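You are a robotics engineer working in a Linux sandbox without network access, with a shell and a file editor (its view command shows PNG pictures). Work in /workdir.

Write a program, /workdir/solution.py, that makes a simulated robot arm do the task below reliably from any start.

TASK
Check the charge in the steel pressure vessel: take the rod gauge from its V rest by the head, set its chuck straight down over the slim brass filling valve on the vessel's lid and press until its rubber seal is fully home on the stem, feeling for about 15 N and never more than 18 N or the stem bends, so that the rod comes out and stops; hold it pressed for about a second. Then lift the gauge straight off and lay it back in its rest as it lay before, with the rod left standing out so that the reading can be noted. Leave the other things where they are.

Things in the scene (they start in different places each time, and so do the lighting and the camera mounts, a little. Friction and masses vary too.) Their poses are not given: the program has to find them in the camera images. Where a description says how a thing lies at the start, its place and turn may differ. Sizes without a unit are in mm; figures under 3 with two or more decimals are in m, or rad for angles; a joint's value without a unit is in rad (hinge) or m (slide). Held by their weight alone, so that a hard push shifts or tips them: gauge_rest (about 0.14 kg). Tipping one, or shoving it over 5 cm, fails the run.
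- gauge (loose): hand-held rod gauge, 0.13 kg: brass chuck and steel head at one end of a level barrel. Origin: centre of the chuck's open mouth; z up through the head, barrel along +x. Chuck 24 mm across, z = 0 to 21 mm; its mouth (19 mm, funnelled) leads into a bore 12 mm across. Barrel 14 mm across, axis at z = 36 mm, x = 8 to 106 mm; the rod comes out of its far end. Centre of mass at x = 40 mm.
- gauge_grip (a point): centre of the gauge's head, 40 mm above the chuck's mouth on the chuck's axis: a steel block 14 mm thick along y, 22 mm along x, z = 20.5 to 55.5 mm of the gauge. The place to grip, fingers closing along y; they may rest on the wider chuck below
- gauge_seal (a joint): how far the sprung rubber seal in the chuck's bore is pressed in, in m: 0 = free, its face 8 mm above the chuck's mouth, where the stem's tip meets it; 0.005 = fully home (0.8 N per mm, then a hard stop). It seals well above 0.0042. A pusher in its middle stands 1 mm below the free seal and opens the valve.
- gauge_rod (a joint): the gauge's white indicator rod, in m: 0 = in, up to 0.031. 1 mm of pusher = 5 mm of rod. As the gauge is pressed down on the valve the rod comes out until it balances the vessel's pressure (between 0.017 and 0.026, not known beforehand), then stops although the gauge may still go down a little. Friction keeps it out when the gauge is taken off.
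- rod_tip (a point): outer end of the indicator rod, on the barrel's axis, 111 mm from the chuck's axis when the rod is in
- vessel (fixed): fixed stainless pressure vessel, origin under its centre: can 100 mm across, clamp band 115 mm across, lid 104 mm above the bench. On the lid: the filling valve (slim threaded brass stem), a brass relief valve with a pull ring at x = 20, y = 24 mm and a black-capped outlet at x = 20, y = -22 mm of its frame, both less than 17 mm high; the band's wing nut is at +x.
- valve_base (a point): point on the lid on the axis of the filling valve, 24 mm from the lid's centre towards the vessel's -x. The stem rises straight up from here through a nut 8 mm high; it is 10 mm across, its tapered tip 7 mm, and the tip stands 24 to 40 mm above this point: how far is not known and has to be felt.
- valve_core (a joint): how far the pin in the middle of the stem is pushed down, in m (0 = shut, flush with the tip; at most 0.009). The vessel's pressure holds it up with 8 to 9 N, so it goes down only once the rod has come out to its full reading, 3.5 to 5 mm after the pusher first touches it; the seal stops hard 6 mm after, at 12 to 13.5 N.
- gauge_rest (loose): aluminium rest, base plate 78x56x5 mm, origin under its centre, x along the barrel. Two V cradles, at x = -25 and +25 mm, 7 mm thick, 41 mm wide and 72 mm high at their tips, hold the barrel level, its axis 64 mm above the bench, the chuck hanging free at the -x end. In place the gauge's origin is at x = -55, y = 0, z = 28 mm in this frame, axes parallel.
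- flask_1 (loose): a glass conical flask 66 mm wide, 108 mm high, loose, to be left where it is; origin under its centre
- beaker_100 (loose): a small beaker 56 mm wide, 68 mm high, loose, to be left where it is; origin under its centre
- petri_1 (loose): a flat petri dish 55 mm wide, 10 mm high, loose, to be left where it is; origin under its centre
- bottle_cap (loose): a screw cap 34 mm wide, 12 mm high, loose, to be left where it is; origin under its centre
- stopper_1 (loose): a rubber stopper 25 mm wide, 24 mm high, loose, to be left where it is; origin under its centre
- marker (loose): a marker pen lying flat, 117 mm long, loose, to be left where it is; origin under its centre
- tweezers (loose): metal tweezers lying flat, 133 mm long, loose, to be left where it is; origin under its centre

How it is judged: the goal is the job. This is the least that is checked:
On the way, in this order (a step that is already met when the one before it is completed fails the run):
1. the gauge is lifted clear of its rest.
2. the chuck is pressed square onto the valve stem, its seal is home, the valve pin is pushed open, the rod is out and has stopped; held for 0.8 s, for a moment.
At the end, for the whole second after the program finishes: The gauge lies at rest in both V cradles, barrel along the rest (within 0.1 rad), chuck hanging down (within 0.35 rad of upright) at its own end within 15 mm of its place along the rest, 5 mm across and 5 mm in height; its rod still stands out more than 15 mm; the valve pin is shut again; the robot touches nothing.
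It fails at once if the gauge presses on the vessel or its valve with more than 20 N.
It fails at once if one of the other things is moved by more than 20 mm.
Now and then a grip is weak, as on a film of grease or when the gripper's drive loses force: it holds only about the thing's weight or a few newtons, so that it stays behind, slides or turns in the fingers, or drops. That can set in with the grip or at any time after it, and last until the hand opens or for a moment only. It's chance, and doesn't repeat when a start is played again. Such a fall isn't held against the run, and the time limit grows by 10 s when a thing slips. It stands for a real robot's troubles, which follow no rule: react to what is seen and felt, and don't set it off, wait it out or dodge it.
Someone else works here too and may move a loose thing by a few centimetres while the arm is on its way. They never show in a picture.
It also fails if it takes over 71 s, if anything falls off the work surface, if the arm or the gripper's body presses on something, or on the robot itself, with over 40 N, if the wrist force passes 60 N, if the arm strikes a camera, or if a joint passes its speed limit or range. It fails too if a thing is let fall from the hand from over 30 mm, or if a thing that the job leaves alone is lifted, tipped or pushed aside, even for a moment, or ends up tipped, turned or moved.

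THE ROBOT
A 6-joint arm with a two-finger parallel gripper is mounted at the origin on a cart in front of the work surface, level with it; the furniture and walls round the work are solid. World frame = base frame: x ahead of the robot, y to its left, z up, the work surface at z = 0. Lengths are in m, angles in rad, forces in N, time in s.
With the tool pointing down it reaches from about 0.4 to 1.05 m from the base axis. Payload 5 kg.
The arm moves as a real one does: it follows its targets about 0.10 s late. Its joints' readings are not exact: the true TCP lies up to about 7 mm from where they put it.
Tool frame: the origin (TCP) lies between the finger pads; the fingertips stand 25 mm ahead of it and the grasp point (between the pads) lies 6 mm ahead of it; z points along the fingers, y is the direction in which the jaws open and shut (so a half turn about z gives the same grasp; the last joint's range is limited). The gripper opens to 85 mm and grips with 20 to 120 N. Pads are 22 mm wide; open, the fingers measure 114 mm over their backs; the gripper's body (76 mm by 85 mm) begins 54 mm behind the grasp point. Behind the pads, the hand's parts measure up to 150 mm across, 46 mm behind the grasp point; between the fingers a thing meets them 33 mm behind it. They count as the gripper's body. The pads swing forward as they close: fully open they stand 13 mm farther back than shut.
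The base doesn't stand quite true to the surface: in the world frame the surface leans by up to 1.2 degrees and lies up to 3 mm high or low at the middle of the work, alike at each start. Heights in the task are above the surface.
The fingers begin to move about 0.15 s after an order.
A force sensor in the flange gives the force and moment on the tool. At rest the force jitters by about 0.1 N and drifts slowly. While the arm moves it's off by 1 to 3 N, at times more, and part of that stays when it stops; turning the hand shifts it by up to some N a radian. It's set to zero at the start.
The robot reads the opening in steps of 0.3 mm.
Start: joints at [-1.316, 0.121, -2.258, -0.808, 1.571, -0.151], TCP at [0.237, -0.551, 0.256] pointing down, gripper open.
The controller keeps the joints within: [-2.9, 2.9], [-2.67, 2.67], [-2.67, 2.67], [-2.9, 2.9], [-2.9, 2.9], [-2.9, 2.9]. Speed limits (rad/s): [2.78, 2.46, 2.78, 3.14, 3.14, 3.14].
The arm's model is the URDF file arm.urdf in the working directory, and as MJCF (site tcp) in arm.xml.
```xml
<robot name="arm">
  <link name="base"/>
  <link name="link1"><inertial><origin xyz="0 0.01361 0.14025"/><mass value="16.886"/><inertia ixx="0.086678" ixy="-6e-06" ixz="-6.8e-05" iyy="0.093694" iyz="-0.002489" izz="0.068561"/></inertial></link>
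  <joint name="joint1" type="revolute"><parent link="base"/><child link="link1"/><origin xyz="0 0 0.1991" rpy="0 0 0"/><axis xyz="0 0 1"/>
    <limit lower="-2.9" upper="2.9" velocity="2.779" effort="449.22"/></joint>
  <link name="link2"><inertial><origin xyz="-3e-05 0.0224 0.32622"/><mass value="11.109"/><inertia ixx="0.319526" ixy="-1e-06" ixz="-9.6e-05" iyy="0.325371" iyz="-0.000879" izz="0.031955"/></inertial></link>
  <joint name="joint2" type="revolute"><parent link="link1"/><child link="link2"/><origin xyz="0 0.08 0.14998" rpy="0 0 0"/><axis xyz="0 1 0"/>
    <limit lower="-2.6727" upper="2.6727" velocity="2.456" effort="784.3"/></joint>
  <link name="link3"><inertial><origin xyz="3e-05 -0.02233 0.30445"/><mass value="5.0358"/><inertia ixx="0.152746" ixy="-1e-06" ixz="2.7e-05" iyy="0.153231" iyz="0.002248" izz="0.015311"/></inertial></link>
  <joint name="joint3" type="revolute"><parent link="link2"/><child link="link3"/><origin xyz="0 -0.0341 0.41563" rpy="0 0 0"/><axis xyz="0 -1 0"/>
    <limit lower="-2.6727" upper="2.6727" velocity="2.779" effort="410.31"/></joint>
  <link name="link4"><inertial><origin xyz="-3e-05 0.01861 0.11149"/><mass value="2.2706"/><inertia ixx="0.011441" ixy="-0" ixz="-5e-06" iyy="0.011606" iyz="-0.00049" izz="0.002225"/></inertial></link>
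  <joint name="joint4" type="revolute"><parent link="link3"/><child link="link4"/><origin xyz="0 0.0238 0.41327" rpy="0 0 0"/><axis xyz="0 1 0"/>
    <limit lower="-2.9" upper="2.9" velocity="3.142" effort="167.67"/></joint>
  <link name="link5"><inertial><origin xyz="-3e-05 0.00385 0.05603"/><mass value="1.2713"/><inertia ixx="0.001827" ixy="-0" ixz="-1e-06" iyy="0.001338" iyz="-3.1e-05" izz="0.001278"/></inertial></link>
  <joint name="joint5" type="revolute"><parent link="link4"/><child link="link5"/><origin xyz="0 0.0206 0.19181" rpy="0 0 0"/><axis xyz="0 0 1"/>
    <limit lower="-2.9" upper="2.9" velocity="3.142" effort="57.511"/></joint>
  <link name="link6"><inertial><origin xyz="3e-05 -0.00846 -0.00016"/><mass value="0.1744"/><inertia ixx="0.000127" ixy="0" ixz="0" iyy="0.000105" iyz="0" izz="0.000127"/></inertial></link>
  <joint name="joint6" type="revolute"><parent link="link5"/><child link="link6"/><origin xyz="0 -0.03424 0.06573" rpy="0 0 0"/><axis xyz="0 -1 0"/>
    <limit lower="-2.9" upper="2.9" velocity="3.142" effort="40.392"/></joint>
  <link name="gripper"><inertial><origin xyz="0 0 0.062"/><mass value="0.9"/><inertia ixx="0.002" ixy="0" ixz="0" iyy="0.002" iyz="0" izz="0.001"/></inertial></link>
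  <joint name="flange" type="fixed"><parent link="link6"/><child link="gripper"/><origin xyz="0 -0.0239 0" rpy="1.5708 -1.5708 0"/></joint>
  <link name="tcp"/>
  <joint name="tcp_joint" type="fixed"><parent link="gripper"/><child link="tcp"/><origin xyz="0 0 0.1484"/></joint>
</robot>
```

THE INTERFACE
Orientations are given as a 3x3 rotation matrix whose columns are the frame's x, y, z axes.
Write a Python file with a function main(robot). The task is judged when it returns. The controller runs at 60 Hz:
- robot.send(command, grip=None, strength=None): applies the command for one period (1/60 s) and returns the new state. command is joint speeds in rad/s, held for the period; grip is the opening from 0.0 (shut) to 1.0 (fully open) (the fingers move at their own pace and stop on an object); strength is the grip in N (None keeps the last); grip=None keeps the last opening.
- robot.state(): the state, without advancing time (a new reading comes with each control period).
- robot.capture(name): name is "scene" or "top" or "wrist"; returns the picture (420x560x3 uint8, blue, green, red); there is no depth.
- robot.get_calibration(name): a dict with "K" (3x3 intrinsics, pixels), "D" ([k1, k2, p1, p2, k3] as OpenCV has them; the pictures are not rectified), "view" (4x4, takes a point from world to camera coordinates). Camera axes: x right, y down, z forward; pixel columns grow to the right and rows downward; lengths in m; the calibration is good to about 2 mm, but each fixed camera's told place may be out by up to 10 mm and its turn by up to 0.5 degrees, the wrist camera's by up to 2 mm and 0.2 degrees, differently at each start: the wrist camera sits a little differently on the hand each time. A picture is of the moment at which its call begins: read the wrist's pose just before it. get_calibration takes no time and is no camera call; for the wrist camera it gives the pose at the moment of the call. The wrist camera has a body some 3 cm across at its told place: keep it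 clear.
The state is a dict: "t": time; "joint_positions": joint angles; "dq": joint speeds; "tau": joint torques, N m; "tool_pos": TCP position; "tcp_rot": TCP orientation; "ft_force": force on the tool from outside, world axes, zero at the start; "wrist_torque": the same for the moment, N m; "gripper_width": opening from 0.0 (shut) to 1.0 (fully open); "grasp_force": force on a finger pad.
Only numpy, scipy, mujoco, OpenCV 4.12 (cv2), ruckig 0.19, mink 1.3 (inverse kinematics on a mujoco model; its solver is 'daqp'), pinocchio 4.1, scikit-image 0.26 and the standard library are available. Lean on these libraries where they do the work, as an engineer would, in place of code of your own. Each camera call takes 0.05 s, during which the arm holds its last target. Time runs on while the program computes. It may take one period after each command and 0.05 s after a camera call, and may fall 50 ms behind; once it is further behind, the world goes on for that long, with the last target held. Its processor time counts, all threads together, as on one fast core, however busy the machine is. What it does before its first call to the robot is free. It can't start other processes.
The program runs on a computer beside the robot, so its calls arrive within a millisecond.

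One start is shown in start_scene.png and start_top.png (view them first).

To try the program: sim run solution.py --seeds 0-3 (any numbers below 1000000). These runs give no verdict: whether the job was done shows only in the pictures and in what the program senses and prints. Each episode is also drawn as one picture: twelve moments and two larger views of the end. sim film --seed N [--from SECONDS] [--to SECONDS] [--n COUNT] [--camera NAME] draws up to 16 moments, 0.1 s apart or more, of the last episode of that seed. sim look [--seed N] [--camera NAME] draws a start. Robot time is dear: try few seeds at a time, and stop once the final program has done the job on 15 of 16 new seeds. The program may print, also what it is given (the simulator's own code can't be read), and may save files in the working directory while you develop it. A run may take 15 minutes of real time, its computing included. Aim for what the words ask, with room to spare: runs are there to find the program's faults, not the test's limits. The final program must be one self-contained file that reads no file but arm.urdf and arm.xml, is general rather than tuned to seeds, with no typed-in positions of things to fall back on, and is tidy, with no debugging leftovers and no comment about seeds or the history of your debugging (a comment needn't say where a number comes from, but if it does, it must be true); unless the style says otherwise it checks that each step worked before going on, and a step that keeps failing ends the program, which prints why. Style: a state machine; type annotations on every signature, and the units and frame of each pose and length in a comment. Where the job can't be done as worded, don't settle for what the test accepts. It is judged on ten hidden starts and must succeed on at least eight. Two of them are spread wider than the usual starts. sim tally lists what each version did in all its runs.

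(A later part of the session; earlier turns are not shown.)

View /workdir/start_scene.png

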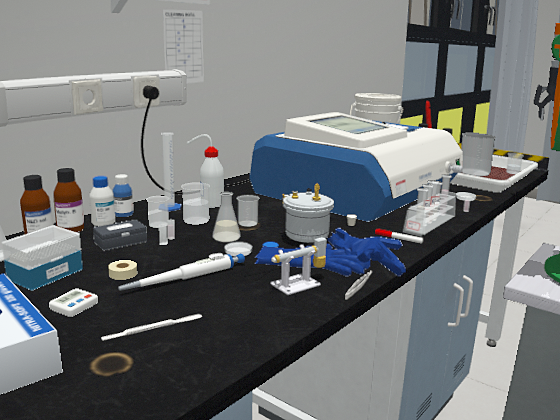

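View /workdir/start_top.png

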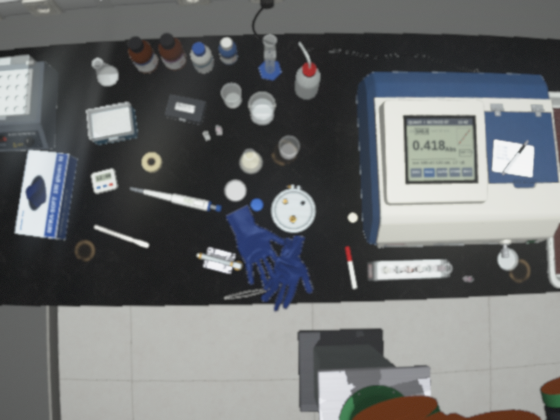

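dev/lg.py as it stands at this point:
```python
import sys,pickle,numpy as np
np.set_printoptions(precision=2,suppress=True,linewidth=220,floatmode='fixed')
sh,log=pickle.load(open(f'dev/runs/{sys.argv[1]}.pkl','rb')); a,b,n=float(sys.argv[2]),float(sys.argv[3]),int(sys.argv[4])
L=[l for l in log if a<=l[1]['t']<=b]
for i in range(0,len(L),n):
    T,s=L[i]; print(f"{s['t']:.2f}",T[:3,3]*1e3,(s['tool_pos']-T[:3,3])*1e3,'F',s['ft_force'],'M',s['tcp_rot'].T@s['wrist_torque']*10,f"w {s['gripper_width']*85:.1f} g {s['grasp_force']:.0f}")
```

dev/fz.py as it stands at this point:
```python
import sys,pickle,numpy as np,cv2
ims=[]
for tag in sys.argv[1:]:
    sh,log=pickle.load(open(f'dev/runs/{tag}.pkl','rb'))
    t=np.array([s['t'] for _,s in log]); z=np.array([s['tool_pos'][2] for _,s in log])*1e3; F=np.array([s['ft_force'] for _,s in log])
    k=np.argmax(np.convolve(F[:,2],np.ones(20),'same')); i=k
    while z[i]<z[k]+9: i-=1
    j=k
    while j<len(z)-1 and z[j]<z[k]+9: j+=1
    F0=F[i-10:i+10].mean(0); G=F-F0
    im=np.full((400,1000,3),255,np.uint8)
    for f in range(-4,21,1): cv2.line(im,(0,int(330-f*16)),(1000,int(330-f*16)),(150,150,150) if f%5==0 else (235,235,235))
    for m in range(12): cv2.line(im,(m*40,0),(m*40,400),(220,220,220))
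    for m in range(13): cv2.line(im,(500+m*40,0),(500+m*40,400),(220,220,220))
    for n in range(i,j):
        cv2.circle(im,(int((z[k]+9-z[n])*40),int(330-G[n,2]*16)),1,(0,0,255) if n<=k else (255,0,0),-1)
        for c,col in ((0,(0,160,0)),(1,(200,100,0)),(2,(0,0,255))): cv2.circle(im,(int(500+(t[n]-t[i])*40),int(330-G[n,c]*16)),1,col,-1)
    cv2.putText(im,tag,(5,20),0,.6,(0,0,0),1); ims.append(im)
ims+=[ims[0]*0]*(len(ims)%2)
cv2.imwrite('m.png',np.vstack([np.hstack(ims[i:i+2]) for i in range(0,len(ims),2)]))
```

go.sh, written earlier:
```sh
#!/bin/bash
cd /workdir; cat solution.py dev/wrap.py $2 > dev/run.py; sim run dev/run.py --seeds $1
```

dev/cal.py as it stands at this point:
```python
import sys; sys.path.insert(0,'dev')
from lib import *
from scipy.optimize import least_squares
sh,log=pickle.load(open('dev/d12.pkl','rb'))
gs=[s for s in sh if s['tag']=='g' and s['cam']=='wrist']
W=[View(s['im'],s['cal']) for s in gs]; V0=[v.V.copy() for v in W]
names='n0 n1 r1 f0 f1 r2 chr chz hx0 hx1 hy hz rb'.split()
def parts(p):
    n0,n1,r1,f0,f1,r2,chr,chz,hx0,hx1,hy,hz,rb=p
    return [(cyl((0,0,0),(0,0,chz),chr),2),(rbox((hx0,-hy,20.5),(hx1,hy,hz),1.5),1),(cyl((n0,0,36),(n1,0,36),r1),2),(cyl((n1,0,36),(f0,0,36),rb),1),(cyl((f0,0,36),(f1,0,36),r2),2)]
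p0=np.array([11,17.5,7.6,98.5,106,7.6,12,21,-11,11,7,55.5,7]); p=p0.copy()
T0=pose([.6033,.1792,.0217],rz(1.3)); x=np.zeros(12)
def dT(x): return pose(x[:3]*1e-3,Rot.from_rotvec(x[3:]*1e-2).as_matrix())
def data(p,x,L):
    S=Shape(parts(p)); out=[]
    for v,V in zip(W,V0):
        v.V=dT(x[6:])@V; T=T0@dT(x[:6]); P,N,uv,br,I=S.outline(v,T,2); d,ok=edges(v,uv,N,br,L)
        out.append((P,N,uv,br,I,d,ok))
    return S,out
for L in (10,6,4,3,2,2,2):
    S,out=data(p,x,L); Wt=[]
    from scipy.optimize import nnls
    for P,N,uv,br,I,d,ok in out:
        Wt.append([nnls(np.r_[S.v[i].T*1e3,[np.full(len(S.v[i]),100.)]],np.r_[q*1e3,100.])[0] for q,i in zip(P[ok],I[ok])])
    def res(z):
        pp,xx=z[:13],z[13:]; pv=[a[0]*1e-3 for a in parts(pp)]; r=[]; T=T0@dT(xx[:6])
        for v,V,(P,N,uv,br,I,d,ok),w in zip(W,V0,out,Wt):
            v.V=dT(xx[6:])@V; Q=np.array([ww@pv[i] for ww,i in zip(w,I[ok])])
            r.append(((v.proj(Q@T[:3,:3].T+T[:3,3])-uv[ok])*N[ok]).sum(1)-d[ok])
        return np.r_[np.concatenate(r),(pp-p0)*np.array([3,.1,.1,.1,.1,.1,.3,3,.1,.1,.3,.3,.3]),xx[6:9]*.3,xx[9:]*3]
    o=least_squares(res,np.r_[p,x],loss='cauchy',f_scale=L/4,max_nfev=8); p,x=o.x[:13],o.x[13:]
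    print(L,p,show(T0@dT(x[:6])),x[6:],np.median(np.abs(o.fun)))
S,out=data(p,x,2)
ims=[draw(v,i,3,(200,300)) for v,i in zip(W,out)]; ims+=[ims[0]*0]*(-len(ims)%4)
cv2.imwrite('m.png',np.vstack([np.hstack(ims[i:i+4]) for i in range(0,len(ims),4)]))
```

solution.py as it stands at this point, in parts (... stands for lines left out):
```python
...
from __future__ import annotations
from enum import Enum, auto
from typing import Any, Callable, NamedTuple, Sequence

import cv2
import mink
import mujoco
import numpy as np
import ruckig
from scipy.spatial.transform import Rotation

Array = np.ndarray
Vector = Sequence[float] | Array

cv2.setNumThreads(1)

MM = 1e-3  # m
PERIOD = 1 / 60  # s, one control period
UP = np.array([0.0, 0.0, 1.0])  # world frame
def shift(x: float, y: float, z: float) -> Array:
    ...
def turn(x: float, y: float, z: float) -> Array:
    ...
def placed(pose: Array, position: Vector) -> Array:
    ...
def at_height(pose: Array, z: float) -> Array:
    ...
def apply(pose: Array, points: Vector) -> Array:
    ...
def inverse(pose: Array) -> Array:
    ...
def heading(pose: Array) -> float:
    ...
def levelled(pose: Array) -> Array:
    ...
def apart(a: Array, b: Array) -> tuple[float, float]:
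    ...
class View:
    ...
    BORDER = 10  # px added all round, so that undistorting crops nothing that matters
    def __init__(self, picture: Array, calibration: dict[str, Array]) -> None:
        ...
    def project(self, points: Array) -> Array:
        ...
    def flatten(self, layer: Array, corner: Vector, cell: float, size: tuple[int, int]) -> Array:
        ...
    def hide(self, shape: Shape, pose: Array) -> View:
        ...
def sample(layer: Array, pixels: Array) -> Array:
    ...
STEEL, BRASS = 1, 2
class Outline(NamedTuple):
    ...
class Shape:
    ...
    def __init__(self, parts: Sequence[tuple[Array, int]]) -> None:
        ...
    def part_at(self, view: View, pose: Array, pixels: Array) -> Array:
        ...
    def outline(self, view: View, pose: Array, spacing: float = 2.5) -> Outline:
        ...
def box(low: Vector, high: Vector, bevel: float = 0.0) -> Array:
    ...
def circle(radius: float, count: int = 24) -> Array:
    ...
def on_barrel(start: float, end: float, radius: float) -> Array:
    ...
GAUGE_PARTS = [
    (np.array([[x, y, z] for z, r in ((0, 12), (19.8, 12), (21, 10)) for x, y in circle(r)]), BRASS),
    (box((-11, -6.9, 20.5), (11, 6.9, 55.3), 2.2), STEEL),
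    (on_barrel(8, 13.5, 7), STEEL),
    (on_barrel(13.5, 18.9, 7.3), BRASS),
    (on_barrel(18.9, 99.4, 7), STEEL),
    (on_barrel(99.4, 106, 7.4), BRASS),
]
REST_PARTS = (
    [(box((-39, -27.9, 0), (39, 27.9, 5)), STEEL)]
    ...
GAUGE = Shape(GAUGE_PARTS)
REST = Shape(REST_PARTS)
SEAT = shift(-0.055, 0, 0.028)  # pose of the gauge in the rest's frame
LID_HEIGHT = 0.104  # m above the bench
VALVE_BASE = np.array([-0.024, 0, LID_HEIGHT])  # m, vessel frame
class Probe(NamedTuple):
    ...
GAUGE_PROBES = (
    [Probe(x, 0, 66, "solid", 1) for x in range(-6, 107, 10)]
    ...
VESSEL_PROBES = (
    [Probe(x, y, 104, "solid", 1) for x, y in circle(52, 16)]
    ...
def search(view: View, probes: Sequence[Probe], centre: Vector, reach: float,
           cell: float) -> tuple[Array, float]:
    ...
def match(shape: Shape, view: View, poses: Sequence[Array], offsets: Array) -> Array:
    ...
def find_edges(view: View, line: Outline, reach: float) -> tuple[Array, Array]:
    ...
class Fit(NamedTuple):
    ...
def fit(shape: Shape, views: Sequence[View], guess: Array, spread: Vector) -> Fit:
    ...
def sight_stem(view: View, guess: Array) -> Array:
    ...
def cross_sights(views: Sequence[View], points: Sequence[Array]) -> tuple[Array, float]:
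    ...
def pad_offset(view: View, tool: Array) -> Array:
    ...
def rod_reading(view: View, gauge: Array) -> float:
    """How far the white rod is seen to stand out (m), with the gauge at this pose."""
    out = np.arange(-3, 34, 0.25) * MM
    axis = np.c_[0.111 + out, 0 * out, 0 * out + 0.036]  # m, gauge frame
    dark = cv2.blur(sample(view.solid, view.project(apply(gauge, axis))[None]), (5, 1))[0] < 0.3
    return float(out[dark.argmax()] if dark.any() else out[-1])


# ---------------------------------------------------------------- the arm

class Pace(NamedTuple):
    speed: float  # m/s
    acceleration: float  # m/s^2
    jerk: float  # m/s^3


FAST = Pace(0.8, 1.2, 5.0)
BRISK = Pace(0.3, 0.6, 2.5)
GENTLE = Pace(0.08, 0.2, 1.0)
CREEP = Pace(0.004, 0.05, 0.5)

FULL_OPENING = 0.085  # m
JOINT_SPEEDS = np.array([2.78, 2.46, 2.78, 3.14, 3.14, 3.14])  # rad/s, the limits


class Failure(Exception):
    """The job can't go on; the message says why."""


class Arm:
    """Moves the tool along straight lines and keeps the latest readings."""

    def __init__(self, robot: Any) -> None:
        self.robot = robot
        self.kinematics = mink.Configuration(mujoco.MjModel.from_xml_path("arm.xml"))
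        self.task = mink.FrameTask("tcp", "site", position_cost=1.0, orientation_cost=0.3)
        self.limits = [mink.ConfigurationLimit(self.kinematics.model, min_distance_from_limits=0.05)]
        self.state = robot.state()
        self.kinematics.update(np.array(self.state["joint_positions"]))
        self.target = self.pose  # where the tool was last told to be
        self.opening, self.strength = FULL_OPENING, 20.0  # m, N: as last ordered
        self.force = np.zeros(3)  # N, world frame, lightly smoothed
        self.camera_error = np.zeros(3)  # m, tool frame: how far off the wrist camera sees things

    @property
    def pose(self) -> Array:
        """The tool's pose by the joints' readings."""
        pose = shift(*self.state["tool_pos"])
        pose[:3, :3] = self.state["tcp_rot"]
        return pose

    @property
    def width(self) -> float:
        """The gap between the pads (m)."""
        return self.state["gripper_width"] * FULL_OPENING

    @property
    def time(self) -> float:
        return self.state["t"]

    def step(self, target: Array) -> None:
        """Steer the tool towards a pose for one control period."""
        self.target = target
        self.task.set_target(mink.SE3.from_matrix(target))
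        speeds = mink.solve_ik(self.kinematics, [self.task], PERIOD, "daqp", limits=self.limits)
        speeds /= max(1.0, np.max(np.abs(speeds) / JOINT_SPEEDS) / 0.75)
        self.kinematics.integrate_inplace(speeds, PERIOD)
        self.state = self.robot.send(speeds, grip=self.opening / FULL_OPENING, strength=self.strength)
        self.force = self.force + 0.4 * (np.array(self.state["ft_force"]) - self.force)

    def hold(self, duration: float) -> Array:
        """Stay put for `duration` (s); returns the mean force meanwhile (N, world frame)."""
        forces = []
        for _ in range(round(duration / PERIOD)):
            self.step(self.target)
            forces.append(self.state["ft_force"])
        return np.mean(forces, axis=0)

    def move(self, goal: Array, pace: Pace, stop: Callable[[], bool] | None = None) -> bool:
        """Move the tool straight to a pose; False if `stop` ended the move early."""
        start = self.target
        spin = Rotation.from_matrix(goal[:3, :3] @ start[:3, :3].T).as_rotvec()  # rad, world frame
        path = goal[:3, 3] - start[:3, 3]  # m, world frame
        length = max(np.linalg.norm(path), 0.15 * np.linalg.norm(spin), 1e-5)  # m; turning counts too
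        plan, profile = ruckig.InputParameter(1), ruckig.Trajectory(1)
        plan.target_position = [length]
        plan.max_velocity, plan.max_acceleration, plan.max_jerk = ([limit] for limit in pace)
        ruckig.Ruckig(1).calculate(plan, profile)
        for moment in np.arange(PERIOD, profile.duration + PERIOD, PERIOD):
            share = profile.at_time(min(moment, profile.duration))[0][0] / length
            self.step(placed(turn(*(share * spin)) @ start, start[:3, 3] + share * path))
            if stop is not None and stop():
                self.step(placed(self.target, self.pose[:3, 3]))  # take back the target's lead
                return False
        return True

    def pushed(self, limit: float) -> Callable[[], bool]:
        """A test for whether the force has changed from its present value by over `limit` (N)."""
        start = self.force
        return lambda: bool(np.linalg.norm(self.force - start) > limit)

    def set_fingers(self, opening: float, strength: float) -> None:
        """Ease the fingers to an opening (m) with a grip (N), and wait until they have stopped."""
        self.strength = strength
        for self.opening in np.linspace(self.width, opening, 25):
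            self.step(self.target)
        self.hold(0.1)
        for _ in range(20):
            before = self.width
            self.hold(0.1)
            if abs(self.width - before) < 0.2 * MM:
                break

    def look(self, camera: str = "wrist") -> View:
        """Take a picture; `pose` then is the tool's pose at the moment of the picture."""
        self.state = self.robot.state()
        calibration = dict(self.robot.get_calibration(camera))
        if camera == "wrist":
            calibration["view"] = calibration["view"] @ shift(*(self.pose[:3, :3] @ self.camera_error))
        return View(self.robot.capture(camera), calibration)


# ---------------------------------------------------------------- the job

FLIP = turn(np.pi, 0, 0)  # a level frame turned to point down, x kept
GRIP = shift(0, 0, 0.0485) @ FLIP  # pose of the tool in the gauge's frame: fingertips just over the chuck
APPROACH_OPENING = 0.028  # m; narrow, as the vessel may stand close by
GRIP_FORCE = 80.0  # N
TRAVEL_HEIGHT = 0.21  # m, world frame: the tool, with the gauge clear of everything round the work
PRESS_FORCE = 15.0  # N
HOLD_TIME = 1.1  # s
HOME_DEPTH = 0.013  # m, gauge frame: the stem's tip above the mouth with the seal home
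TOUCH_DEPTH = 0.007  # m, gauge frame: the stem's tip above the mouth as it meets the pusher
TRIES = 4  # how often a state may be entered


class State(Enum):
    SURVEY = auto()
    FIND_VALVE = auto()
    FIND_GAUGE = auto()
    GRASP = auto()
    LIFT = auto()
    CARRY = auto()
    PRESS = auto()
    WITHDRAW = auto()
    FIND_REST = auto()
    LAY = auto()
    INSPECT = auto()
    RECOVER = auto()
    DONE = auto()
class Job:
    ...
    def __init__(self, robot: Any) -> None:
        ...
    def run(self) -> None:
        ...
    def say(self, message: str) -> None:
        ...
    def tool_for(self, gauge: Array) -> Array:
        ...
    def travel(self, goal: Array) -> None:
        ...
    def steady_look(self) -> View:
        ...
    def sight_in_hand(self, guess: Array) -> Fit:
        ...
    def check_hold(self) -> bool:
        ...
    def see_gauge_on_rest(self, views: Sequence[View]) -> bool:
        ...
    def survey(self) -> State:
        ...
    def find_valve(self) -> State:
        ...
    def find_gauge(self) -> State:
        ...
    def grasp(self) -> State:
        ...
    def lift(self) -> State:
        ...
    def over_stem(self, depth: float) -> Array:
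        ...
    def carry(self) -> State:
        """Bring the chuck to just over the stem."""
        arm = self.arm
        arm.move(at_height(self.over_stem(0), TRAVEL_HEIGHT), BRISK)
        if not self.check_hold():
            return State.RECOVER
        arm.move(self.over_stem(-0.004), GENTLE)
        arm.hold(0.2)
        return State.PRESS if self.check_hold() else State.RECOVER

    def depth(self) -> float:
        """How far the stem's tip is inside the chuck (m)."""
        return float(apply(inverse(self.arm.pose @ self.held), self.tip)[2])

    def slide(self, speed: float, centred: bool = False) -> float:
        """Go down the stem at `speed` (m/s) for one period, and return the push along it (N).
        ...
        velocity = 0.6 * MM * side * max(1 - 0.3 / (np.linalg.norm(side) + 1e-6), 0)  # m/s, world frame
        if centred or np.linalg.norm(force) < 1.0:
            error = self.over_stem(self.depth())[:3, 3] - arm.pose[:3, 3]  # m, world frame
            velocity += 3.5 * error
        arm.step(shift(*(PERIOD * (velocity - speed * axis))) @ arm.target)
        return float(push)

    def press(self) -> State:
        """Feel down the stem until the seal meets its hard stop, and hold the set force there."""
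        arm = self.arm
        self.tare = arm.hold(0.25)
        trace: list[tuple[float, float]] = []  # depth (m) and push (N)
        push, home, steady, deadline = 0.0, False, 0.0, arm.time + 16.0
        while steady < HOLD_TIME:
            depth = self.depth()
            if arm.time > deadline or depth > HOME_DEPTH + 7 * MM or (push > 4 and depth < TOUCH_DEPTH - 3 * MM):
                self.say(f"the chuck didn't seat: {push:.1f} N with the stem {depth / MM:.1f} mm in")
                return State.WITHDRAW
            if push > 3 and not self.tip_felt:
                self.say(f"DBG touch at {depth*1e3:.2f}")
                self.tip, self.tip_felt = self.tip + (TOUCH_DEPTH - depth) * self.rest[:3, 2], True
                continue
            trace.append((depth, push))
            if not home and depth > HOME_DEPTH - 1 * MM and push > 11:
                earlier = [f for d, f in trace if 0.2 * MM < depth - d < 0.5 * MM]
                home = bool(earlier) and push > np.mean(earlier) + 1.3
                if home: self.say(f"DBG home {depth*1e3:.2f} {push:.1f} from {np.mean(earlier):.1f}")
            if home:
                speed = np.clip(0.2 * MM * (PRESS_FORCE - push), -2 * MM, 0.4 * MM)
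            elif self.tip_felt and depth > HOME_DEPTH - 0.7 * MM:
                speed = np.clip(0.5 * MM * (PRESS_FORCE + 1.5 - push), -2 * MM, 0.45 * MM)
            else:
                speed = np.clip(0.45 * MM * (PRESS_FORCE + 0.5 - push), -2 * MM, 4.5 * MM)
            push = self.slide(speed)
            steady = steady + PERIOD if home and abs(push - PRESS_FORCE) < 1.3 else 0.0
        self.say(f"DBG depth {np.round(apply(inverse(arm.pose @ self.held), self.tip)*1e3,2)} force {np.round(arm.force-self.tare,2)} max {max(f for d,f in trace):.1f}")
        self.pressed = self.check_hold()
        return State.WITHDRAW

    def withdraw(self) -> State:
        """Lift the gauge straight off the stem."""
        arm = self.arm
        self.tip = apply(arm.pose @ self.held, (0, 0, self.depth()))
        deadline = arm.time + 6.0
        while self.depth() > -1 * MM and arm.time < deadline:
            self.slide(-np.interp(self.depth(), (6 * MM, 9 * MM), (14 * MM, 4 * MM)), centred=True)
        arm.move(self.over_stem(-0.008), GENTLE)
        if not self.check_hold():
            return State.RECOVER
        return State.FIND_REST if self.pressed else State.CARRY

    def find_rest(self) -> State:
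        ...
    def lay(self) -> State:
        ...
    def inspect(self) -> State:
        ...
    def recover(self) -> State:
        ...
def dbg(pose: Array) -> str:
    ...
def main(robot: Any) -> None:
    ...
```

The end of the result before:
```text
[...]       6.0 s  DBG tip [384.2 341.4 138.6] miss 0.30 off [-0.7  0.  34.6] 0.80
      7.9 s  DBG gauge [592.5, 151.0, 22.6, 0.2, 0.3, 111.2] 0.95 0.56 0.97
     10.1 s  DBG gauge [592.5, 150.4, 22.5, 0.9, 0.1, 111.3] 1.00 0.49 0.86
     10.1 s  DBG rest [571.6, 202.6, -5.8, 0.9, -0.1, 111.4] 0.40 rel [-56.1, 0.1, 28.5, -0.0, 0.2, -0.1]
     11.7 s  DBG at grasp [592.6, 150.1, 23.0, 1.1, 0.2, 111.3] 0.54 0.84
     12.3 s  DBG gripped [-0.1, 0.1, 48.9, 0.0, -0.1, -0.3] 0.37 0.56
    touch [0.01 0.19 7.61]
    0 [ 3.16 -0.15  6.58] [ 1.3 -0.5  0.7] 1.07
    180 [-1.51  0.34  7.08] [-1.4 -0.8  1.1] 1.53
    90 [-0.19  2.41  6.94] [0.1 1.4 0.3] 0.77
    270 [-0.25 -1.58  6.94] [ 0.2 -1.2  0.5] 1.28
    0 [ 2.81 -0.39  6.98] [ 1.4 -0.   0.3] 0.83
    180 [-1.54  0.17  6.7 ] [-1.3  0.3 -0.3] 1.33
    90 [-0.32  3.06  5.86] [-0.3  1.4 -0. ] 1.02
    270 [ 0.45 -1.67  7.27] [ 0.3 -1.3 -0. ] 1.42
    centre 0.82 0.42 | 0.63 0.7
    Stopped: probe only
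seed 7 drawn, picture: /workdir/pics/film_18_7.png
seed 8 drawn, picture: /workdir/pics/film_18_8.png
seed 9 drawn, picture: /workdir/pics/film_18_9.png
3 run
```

```bash
cd /workdir; python dev/lg.py 1161 11.8 17.3 6 | cut -c1-150; echo;  python dev/lg.py 5132 11.9 14.3 4; python - <<'E'
import sys,pickle,numpy as np
np.set_printoptions(precision=2,suppress=True,linewidth=220,floatmode='fixed')
for tag in '7796 4638 0672 7358 6858 8575 0907 1161 5132 5897'.split():
    sh,log=pickle.load(open(f'dev/runs_a/{tag}.pkl','rb'))
    R=np.array([s['tcp_rot'] for _,s in log]); P=np.array([s['tool_pos'] for _,s in log]); F=np.array([s['ft_force'] for _,s in log]); Mo=np.array([s['wrist_torque'] for _,s in log]); z=P[:,2]*1e3
    k=np.argmax(np.convolve(F[:,2],np.ones(20),'same')); i=k
    while z[i]<z[k]+7.2: i-=1
    F=F-F[i-40:i].mean(0); Mo=Mo-Mo[i-40:i].mean(0); Q=P+R[:,:,2]*.04; out=[]
    for a,b in((5.8,4.5),(4.5,3),(3,1.5),(1.5,.4),(.4,-1)):
        m=[n for n in range(i,k+1) if b<z[n]-z[k]<=a]; f=R[k].T@F[m].mean(0); mo=R[k].T@Mo[m].mean(0); L=.1484+.038
        out.append(str(np.array([(L*f[0]-mo[1])/f[2],-(mo[0]+L*f[1])/f[2]])*1e3)+str((R[k].T@(Q[m].mean(0)-Q[i]))[:2]*1e3))
    print(tag,*out)
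E
```

```text
11.80 [645.76 245.43  69.36] [0.51 0.14 0.68] F [-4.27 -2.03  2.83] M [ 2.66  0.71 -0.83] w 12.9 g 79
11.90 [645.76 245.43  69.36] [0.52 0.17 0.69] F [-4.37 -1.33  2.63] M [ 2.61  0.70 -0.81] w 12.9 g 79
12.10 [645.76 245.43  69.45] [0.52 0.12 0.58] F [-4.37 -1.81  2.53] M [ 2.61  0.71 -0.77] w 12.9 g 79
12.20 [645.76 245.43  70.38] [ 0.54  0.14 -0.34] F [-4.31 -1.64  2.30] M [ 2.69  0.76 -0.86] w 12.9 g 79
12.30 [645.76 245.43  72.50] [ 0.53  0.14 -2.06] F [-3.28 -1.44 -1.00] M [ 0.80 -0.64 -0.48] w 12.9 g 78
12.40 [645.76 245.43  74.97] [ 0.78  0.16 -2.59] F [-3.90 -1.48 -1.57] M [ 0.95 -0.63 -0.41] w 12.9 g 78
12.50 [645.76 245.43  76.77] [ 1.62  0.41 -0.54] F [-4.40 -1.63 -1.25] M [ 0.82 -0.59 -0.46] w 12.9 g 78
12.60 [645.76 245.43  77.33] [1.77 0.46 1.82] F [-3.21 -1.55 -1.95] M [ 0.83 -0.65 -0.40] w 12.9 g 78
12.70 [645.76 245.43  77.36] [1.41 0.33 2.36] F [-3.71 -1.21 -1.33] M [ 0.75 -0.54 -0.39] w 12.9 g 78
12.80 [645.76 245.43  77.36] [1.06 0.25 1.82] F [-3.21 -1.17 -1.35] M [ 0.86 -0.60 -0.31] w 12.9 g 78
12.95 [645.76 245.43  77.60] [0.66 0.19 0.57] F [-3.36 -0.97 -1.32] M [ 0.82 -0.57 -0.41] w 12.9 g 78
13.05 [645.76 245.43  79.92] [ 0.33  0.10 -2.22] F [-3.37 -1.14 -1.13] M [ 0.75 -0.54 -0.43] w 12.9 g 78
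13.15 [645.76 245.43  86.80] [-0.57 -0.13 -8.71] F [-3.52 -1.14 -1.73] M [ 0.77 -0.53 -0.37] w 12.9 g 78
13.25 [645.76 245.43  99.60] [ -1.35  -0.33 -16.20] F [-3.39 -1.03 -2.90] M [ 0.77 -0.74 -0.43] w 12.9 g 78
13.35 [645.76 245.43 117.71] [ -1.32  -0.31 -21.05] F [-2.65 -2.56 -2.24] M [ 0.81 -0.71 -0.45] w 12.9 g 78
13.45 [645.76 245.43 138.88] [ -0.71  -0.18 -22.36] F [-2.50 -1.97 -2.06] M [ 0.80 -0.60 -0.45] w 12.9 g 78
13.55 [645.76 245.43 160.59] [ -0.13  -0.04 -20.92] F [-3.69 -2.71 -2.97] M [ 0.76 -0.67 -0.50] w 12.9 g 78
13.65 [645.76 245.43 180.35] [ -0.32  -0.08 -17.55] F [-4.40 -3.00 -2.38] M [ 0.90 -0.78 -0.50] w 12.9 g 78
13.75 [645.76 245.43 195.68] [ -0.63  -0.15 -12.11] F [-3.11 -2.41 -1.93] M [ 0.90 -0.74 -0.41] w 12.9 g 78
13.85 [645.76 245.43 205.11] [-0.01  0.00 -4.48] F [-3.43 -1.48 -1.76] M [ 0.86 -0.63 -0.42] w 12.9 g 78
13.95 [645.76 245.43 209.14] [0.66 0.16 1.70] F [-4.22 -1.85 -1.36] M [ 0.83 -0.70 -0.46] w 12.9 g 78
14.05 [645.76 245.43 209.99] [0.70 0.18 2.75] F [-3.18 -1.76 -1.65] M [ 0.70 -0.69 -0.35] w 12.9 g 78
14.20 [645.65 245.50 210.00] [-0.26 -0.12 -1.27] F [-3.93 -1.99 -1.00] M [ 1.02 -0.63 -0.46] w 12.9 g 78
14.30 [644.15 246.49 210.00] [ 1.01 -1.09 -2.40] F [-3.74 -2.10 -1.22] M [ 1.02 -0.73 -0.52] w 12.9 g 78
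14.40 [639.17 249.78 210.00] [ 5.42 -3.26 -1.71] F [-2.65 -2.04 -1.15] M [ 0.58 -1.06 -0.46] w 12.9 g 78
14.50 [629.32 256.28 210.00] [11.11 -6.38 -0.52] F [-2.67 -2.87 -1.79] M [ 0.22 -1.25 -0.44] w 12.9 g 78
14.60 [614.48 266.07 210.00] [15.41 -9.78 -0.33] F [-2.64 -1.49 -2.00] M [ 0.37 -1.21 -0.45] w 12.9 g 78
14.70 [595.48 278.62 210.00] [ 18.58 -12.42  -0.11] F [-3.30 -2.11 -0.72] M [ 0.51 -1.17 -0.43] w 12.9 g 78
14.80 [574.30 292.60 210.00] [ 20.20 -13.52   0.40] F [-3.05 -1.17 -0.56] M [ 0.68 -0.96 -0.52] w 12.9 g 78
14.90 [553.05 306.63 210.00] [ 19.99 -13.39   0.84] F [-2.82 -1.06  0.54] M [ 0.72 -0.71 -0.42] w 12.9 g 78
15.00 [533.79 319.34 210.00] [ 17.67 -11.92   1.13] F [-3.84 -1.58 -1.30] M [ 0.94 -0.53 -0.39] w 12.9 g 78
15.10 [518.57 329.39 210.00] [13.40 -9.11  1.34] F [-3.26 -1.27  0.08] M [ 1.13 -0.47 -0.49] w 12.9 g 78
15.20 [508.32 336.15 210.00] [ 8.67 -5.68  1.48] F [-2.92 -1.63 -1.28] M [ 1.27 -0.42 -0.54] w 12.9 g 78
15.30 [502.98 339.68 210.00] [ 4.71 -2.51  1.37] F [-3.05 -1.96 -0.37] M [ 1.21 -0.42 -0.48] w 12.9 g 78
15.40 [501.27 340.80 210.00] [ 1.83 -0.50  0.78] F [-3.71 -1.32 -1.08] M [ 1.05 -0.47 -0.53] w 12.9 g 78
15.55 [501.13 340.90 210.00] [0.89 0.02 0.40] F [-3.03 -2.07 -0.86] M [ 0.74 -0.74 -0.43] w 12.9 g 78
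15.65 [501.13 340.90 209.74] [0.88 0.02 0.65] F [-3.30 -1.81 -1.00] M [ 0.79 -0.79 -0.46] w 12.9 g 78
15.75 [501.13 340.90 208.31] [0.98 0.10 2.25] F [-3.32 -2.02 -1.23] M [ 0.86 -0.72 -0.59] w 12.9 g 78
15.85 [501.14 340.91 204.98] [1.15 0.19 5.13] F [-3.43 -1.29 -0.81] M [ 0.96 -0.62 -0.45] w 12.9 g 78
15.95 [501.15 340.91 200.08] [1.19 0.22 7.11] F [-4.05 -1.75  0.37] M [ 0.91 -0.03 -0.43] w 13.7 g 13
16.05 [501.16 340.92 194.55] [0.83 0.06 6.72] F [-4.41 -2.10  0.18] M [ 0.94 -0.67 -0.47] w 12.6 g 84
16.15 [501.18 340.93 189.41] [ 0.35 -0.20  4.74] F [-3.40 -0.94 -0.30] M [ 0.79 -0.59 -0.43] w 12.6 g 84
16.25 [501.18 340.93 185.64] [-0.04 -0.35  2.27] F [-3.83 -1.39 -1.64] M [ 0.89 -0.64 -0.44] w 12.6 g 84
16.35 [501.19 340.94 183.79] [-0.12 -0.39  0.17] F [-3.76 -2.07 -2.25] M [ 0.84 -0.73 -0.39] w 12.6 g 84
16.45 [501.19 340.94 183.34] [-0.01 -0.18 -0.63] F [-3.17 -1.99 -1.01] M [ 1.02 -0.64 -0.48] w 12.6 g 84
16.55 [501.19 340.94 183.33] [ 0.20  0.07 -0.13] F [-3.28 -1.37 -1.36] M [ 0.76 -0.62 -0.41] w 12.6 g 84
16.65 [501.19 340.94 183.33] [0.36 0.22 0.51] F [-3.43 -1.50 -1.04] M [ 0.86 -0.78 -0.54] w 12.6 g 84
16.80 [501.19 340.94 183.33] [0.49 0.26 0.92] F [-3.67 -1.56 -1.25] M [ 0.86 -0.69 -0.47] w 12.6 g 84
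16.90 [501.19 340.94 183.33] [0.47 0.25 0.90] F [-3.38 -1.74 -1.28] M [ 0.79 -0.72 -0.50] w 12.6 g 84
17.00 [501.19 340.94 183.33] [0.47 0.26 0.88] F [-3.40 -2.08 -1.11] M [ 0.91 -0.69 -0.46] w 12.6 g 84
17.10 [501.19 340.94 183.33] [0.44 0.27 0.89] F [-3.45 -1.88 -1.48] M [ 0.85 -0.74 -0.51] w 12.6 g 84
17.20 [501.19 340.94 183.33] [0.46 0.27 0.92] F [-3.40 -1.73 -1.41] M [ 0.85 -0.85 -0.47] w 12.6 g 84

11.90 [512.87 290.49  70.70] [0.69 0.24 0.87] F [5.21 5.40 2.05] M [ 0.95 -0.30 -0.34] w 12.9 g 79
11.97 [512.87 290.49  70.70] [0.69 0.23 0.87] F [5.34 5.26 1.70] M [ 1.01 -0.21 -0.33] w 12.9 g 79
12.03 [512.87 290.49  70.70] [0.71 0.24 0.89] F [5.58 5.46 2.04] M [ 0.99 -0.19 -0.32] w 12.9 g 79
12.20 [512.87 290.49  70.72] [0.69 0.25 0.82] F [5.73 5.47 3.68] M [ 0.09  0.15 -0.04] w 12.9 g 79
12.27 [512.87 290.49  70.97] [0.65 0.24 0.49] F [6.66 5.33 2.73] M [-0.91  0.18 -0.01] w 12.9 g 79
12.33 [512.87 290.49  71.73] [ 0.58  0.20 -0.36] F [6.25 6.34 0.14] M [-0.49  0.08 -0.05] w 13.7 g 14
12.40 [512.87 290.49  73.05] [ 0.55  0.20 -1.68] F [7.08 6.00 0.59] M [-1.02  0.39 -0.06] w 13.7 g 11
12.47 [512.87 290.49  74.68] [ 0.36  0.10 -3.06] F [ 6.78  5.86 -0.34] M [-0.62 -0.04  0.14] w 13.7 g 10
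12.53 [512.87 290.49  76.31] [ 0.59  0.21 -3.28] F [ 5.80  5.77 -1.72] M [ 0.65 -0.03 -0.45] w 13.7 g 10
12.60 [512.87 290.49  77.65] [ 1.19  0.43 -2.07] F [ 5.68  5.53 -1.47] M [ 0.39  0.22 -0.46] w 13.7 g 10
12.67 [512.87 290.49  78.43] [ 1.60  0.57 -0.19] F [ 5.73  5.85 -0.93] M [ 0.40  0.25 -0.36] w 13.7 g 10
12.73 [512.87 290.49  78.68] [1.69 0.59 1.52] F [ 6.45  5.97 -1.05] M [ 0.39  0.41 -0.43] w 13.7 g 9
12.80 [512.87 290.49  78.70] [1.60 0.57 2.36] F [ 6.40  5.73 -0.95] M [-0.04  0.32 -0.21] w 13.7 g 9
12.87 [512.87 290.49  78.70] [1.48 0.54 2.33] F [7.32 5.74 0.36] M [-1.24  2.08  0.26] w 12.6 g 84
12.93 [512.87 290.49  78.70] [1.29 0.45 1.87] F [8.04 6.40 3.39] M [-2.54  4.65  0.87] w 12.6 g 84
13.05 [513.95 290.89  79.99] [-0.09 -0.04 -0.21] F [ 9.43  6.04 10.08] M [-5.29 10.23  1.98] w 12.6 g 85
13.12 [513.95 290.89  79.99] [-0.24 -0.14 -0.41] F [ 9.53  6.98 12.60] M [-5.74 13.20  2.06] w 12.6 g 86
13.18 [513.95 290.89  79.99] [-0.29 -0.14 -0.38] F [ 8.77  6.84 11.76] M [-4.14 12.76  1.36] w 12.6 g 86
13.25 [513.95 290.89  79.99] [-0.33 -0.18 -0.32] F [ 6.17  6.03 -0.65] M [ 0.01  0.04 -0.21] w 14.2 g 0
13.32 [513.95 290.89  79.99] [-0.56 -0.24 -0.62] F [ 6.54  6.17 -0.75] M [-0.14  0.00 -0.20] w 16.9 g 0
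13.38 [513.95 290.89  79.99] [-0.60 -0.25 -0.66] F [ 6.58  5.88 -0.38] M [-0.12  0.07 -0.21] w 19.3 g 0
13.45 [513.95 290.89  79.99] [-0.58 -0.25 -0.64] F [ 6.77  5.66 -0.47] M [-0.12  0.06 -0.17] w 22.0 g 0
13.52 [513.95 290.89  79.99] [-0.59 -0.23 -0.63] F [ 6.60  5.80 -0.53] M [-0.03  0.03 -0.20] w 24.5 g 0
13.58 [513.95 290.89  79.99] [-0.49 -0.24 -0.60] F [ 6.75  6.05 -0.42] M [-0.06  0.01 -0.25] w 27.1 g 0
13.65 [513.95 290.89  79.99] [-0.20 -0.11 -0.33] F [ 6.29  6.09 -0.45] M [-0.13  0.05 -0.21] w 27.9 g 0
13.72 [513.95 290.89  79.99] [ 0.09 -0.03 -0.08] F [ 6.28  6.11 -0.60] M [-0.05  0.06 -0.21] w 27.9 g 0
13.78 [513.95 290.89  80.00] [0.25 0.03 0.11] F [ 6.30  6.22 -0.16] M [-0.05 -0.01 -0.18] w 27.9 g 0
13.85 [513.95 290.89  80.40] [ 0.32  0.10 -0.15] F [ 6.10  6.23 -0.23] M [-0.06  0.10 -0.15] w 27.9 g 0
13.92 [513.95 290.89  81.92] [ 0.36  0.11 -1.49] F [ 6.52  6.47 -0.57] M [-0.22  0.10 -0.12] w 27.9 g 0
13.98 [513.95 290.89  85.28] [ 0.31  0.10 -4.39] F [ 6.23  5.67 -0.62] M [-0.13  0.10 -0.16] w 27.9 g 0
14.05 [513.95 290.89  91.15] [ 0.36  0.11 -8.59] F [ 5.56  6.18 -1.51] M [-0.10  0.09 -0.11] w 27.9 g 0
14.12 [513.95 290.89  99.68] [  0.41   0.12 -13.24] F [ 6.08  6.59 -1.23] M [-0.26  0.13 -0.16] w 27.9 g 0
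14.18 [513.95 290.89 110.72] [  0.08   0.01 -17.66] F [ 6.60  5.80 -0.88] M [-0.14  0.00 -0.15] w 27.9 g 0
14.25 [513.95 290.89 123.62] [ -0.26  -0.14 -20.90] F [ 6.83  6.10 -1.24] M [-0.17  0.13 -0.22] w 27.9 g 0
7796 [-4.01 -1.20][-0.01  0.27] [-5.18  1.88][-0.02  0.27] [-2.19  0.02][-0.02  0.25] [-0.49 -2.27][-0.03  0.23] [-0.28 -2.39][-0.04  0.22]
4638 [0.88 3.18][0.07 0.16] [-3.56  2.57][0.05 0.14] [-6.74  1.34][-0.08  0.06] [-6.56  1.89][-0.09  0.06] [-4.25  3.68][-0.12  0.08]
0672 [ 1.20 -0.61][-0.01  0.43] [-0.65 -1.81][0.02 0.47] [4.98 5.05][-0.02  0.49] [8.43 2.17][-0.06  0.49] [8.32 1.64][-0.06  0.48]
7358 [4.56 3.27][0.12 0.20] [2.65 5.44][0.13 0.22] [2.11 3.93][0.12 0.23] [-2.53  3.13][0.18 0.19] [-3.60  0.56][0.21 0.17]
6858 [-10.31  -4.79][0.08 0.28] [-7.01 -0.20][0.10 0.32] [-5.25 -6.03][0.11 0.31] [-6.81 -6.71][0.11 0.28] [-4.73 -6.53][0.11 0.28]
8575 [ 6.60 -0.35][0.55 0.40] [3.18 5.73][0.59 0.48] [-0.09  2.88][0.61 0.49] [ 0.95 -0.68][0.59 0.47] [ 2.56 -2.34][0.60 0.43]
0907 [-3.49 -5.79][0.10 0.38] [ 1.25 -5.33][0.11 0.42] [ 1.28 -3.00][0.12 0.42] [-0.28 -6.40][0.12 0.40] [ 2.86 -4.43][0.09 0.41]
1161 [-9.03  2.70][-0.08  0.35] [-3.66  0.30][-0.07  0.37] [-2.05 -1.70][-0.07  0.36] [-1.95 -0.14][-0.08  0.35] [-1.70  0.00][-0.07  0.36]
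5132 [ 1.75 -7.87][-0.27  0.42] [ 3.98 -5.02][-0.29  0.44] [ 4.59 -5.44][-0.29  0.44] [ 6.08 -4.82][-0.30  0.43] [ 6.48 -4.16][-0.32  0.43]
5897 [ 2.96 -4.62][-0.04  0.44] [ 3.13 -1.96][-0.04  0.50] [-2.61  0.22][-0.04  0.51] [-3.65 -1.34][0.04 0.49] [-2.62 -2.38][0.05 0.49]
```

```bash
cd /workdir; cp dev/runs/1161.pkl dev/slip_1161.pkl; cp dev/runs/5132.pkl dev/slip_5132.pkl; python - <<'E'
s=open('solution.py').read()
def rep(a,b,new):
    global s
    i=s.index(a); j=s.index(b,i); s=s[:i]+new+s[j:]
def sub(a,b):
    global s
    assert a in s,a
    s=s.replace(a,b)
rep("    def depth(self)","    def press(",'''    def stem(self) -> Array:
        """Where the stem's tip is (m, gauge frame): z is how far it is inside the chuck."""
        return apply(inverse(self.arm.pose @ self.held), self.tip)

    def depth(self) -> float:
        return float(self.stem()[2])

    def load(self) -> Array:
        """The stem's force on the gauge (N, gauge frame): z is the push."""
        return (self.arm.force - self.tare) @ self.rest[:3, :3]

    def nudge(self, velocity: Vector) -> None:
        """Move the gauge at this velocity (m/s, gauge frame) for one period."""
        self.arm.step(shift(*(self.rest[:3, :3] @ velocity * PERIOD)) @ self.arm.target)

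    def slide(self, speed: float) -> float:
        """Go down the stem at `speed` (m/s) for one period, and return the push along it (N).

        The chuck is steered to the stem's axis, but gives way to sideways force.
        """
        load = self.load()
        give = 0.6 * MM * load[:2] * max(1 - 0.3 / (np.linalg.norm(load[:2]) + 1e-6), 0)  # m/s
        self.nudge([*(give + (1.5 if load[2] > 2 and speed > -3 * MM else 3.5) * self.stem()[:2]), -speed])
        return float(load[2])

    def centre(self) -> State:
        """Feel the funnel's wall on four sides of the stem's tip, to find the true axis."""
        arm = self.arm
        self.tare = arm.hold(0.25)
        deadline = arm.time + 12.0
        while self.depth() < FEEL_DEPTH - 1.2 * MM:
            if self.slide(8 * MM if self.depth() > 1 * MM else 5 * MM) > 3 or arm.time > deadline:
                self.say("the chuck doesn't go over the stem")
                return State.WITHDRAW
        walls = []  # m, gauge frame: the tip where it met the wall
        for way in circle(1, 4):
            while self.load()[:2] @ way < 1.2 and arm.time < deadline:
                stem = self.stem()
                out = stem[:2] @ way
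                across = stem[:2] - out * way
                speed = np.interp(out, (0.8 * MM, 2 * MM), (8 * MM, 3.5 * MM))
                self.nudge([*(4 * across - speed * way), 4 * (stem[2] - FEEL_DEPTH)])
            walls.append(self.stem())
            self.say(f"DBG wall {np.round(walls[-1]*1e3,2)} {np.round(self.load(),1)}")
        walls = np.array(walls)
        cone = least_squares(lambda p: np.hypot(*(walls[:, :2] - p[:2]).T)
                             + FUNNEL_SLOPE * (walls[:, 2] - FEEL_DEPTH) - p[2], [0, 0, 3 * MM], x_scale=MM, gtol=1e-14)
        self.say(f"DBG cone {np.round(cone.x*1e3,2)} {np.round(cone.fun*1e3,2)}")
        self.tip = self.tip - self.rest[:3, :2] @ cone.x[:2]
        calm = 0
        while calm < 10 and arm.time < deadline:
            stem = self.stem()
            self.nudge([*np.clip(4 * stem[:2], -8 * MM, 8 * MM), 4 * (stem[2] - FEEL_DEPTH)])
            calm = calm + 1 if np.linalg.norm(stem[:2]) < 0.3 * MM else 0
        return State.PRESS

''')
sub("        self.tare = arm.hold(0.25)\n        trace","        self.tare = arm.hold(0.2)\n        trace")
sub("return State.PRESS if self.check_hold() else State.RECOVER","return State.CENTRE if self.check_hold() else State.RECOVER")
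sub("    PRESS = auto()","    CENTRE = auto()\n    PRESS = auto()")
sub("TRIES = 4","FEEL_DEPTH = 0.0055  # m, gauge frame: the stem's tip in the funnel, short of the pusher\nFUNNEL_SLOPE = 0.6  # m of sideways play lost per m of depth\nTRIES = 4")
sub("from scipy.spatial","from scipy.optimize import least_squares\nfrom scipy.spatial")
sub(", centred=True)",")")
sub('''        deadline = arm.time + 6.0
''','''        arm.step(shift(*(0.5 * (arm.pose - arm.target)[:3, 3])) @ arm.target)  # slacken the joints
        deadline = arm.time + 6.0
''')
sub('self.say(f"DBG touch at {depth*1e3:.2f}")','self.say(f"DBG touch at {np.round(self.stem()*1e3,2)}")')
open('solution.py','w').write(s)
E
dev/go.sh 8 | grep -v '  [A-Z_]*$'; python dev/fz.py 5132
```

View /workdir/m.png

```text
seed 8: ran (58.46 s, 0.36 s of it while the program computed)
  peaks (forces smoothed over 0.04 s; joint_speed as a share of its limit): {'wrist_N': 19.09, 'joint_speed': 0.65}
  printed:
    tag 5132
      0.0 s  DBG cam [-0.1 -0.6 -0.3]
      0.1 s  DBG [618.3, 229.9, 0.0, 0.0, 0.0, 40.0] 0.86 [516.3, 289.9, 0.0, 0.0, 0.0, 85.0] 0.93
      6.0 s  DBG tip [596.8 220.2 126. ] miss 0.23 off [-1.1 -2.7 22. ] 0.99
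      7.6 s  DBG gauge [512.7, 290.2, 21.9, 0.2, 0.4, 86.2] 0.96 0.82 0.85
      9.8 s  DBG gauge [512.2, 290.2, 22.2, 0.7, 0.4, 86.2] 0.99 0.82 0.86
      9.8 s  DBG rest [515.5, 345.0, -6.5, 0.7, 0.5, 86.2] 0.40 rel [-55.1, -0.0, 28.2, -0.0, -0.2, -0.0]
     11.4 s  DBG at grasp [512.2, 290.2, 22.6, 1.0, 0.5, 86.2] 0.78 0.79
     12.1 s  DBG gripped [-0.2, -0.0, 49.1, 0.0, -0.1, -0.0] 0.64 0.58
     13.0 s  DBG held [-3.2, -0.1, 50.0, 0.0, -4.0, 0.0] 0.66 0.58 w 12.6 g 83
     13.0 s  the gauge stayed behind or turned: setting it down to grip it anew
     16.6 s  DBG gauge [512.8, 289.0, 21.9, 0.0, 0.5, 86.3] 0.96 0.83 0.86
     18.9 s  DBG gauge [512.3, 289.0, 22.3, 0.6, 0.4, 86.2] 0.97 0.83 0.88
     18.9 s  DBG rest [515.5, 344.7, -6.5, 0.8, 0.6, 86.3] 0.41 rel [-56.0, -0.1, 28.2, -0.2, -0.1, -0.0]
     20.5 s  DBG at grasp [512.3, 289.0, 22.7, 0.8, 0.6, 86.2] 0.78 0.79
     21.1 s  DBG gripped [-0.2, -0.0, 49.1, 0.0, -0.1, -0.1] 0.64 0.59
     28.6 s  DBG wall [ 4.08 -0.12  5.22] [ 1.4 -0.5  0.8]
     29.4 s  DBG wall [-0.62  3.08  5.75] [-0.9  1.2 -0.4]
     29.9 s  DBG wall [-2.65 -0.71  5.58] [-1.8 -1.3  2.3]
     29.9 s  DBG wall [-2.65 -0.71  5.58] [-1.8 -1.3  2.3]
     29.9 s  DBG cone [0.56 0.09 3.35] [0. 0. 0. 0.]
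     38.5 s  DBG touch at [-0.08 -1.17  7.82]
     42.8 s  DBG home 13.21 14.3 from 13.0
     43.9 s  DBG depth [-0.17  0.52 13.26] force [ 2.09  0.54 15.14] max 15.4
     49.3 s  DBG rest [515.5, 344.6, -6.5, 0.8, 0.5, 86.3] 0.43
     54.1 s  DBG touched True [0.3, -0.6, 0.6, -0.1, -0.0, 0.0]
     57.0 s  DBG gauge [513.3, 289.2, 21.7, 0.4, 0.2, 86.3] 1.00 0.82 0.89
     57.0 s  DBG final [0.3, -1.0, -0.3, -0.4, -0.3, -0.0] rod 32.5
seed 8 drawn, picture: /workdir/pics/film_19_8.png
1 run
```

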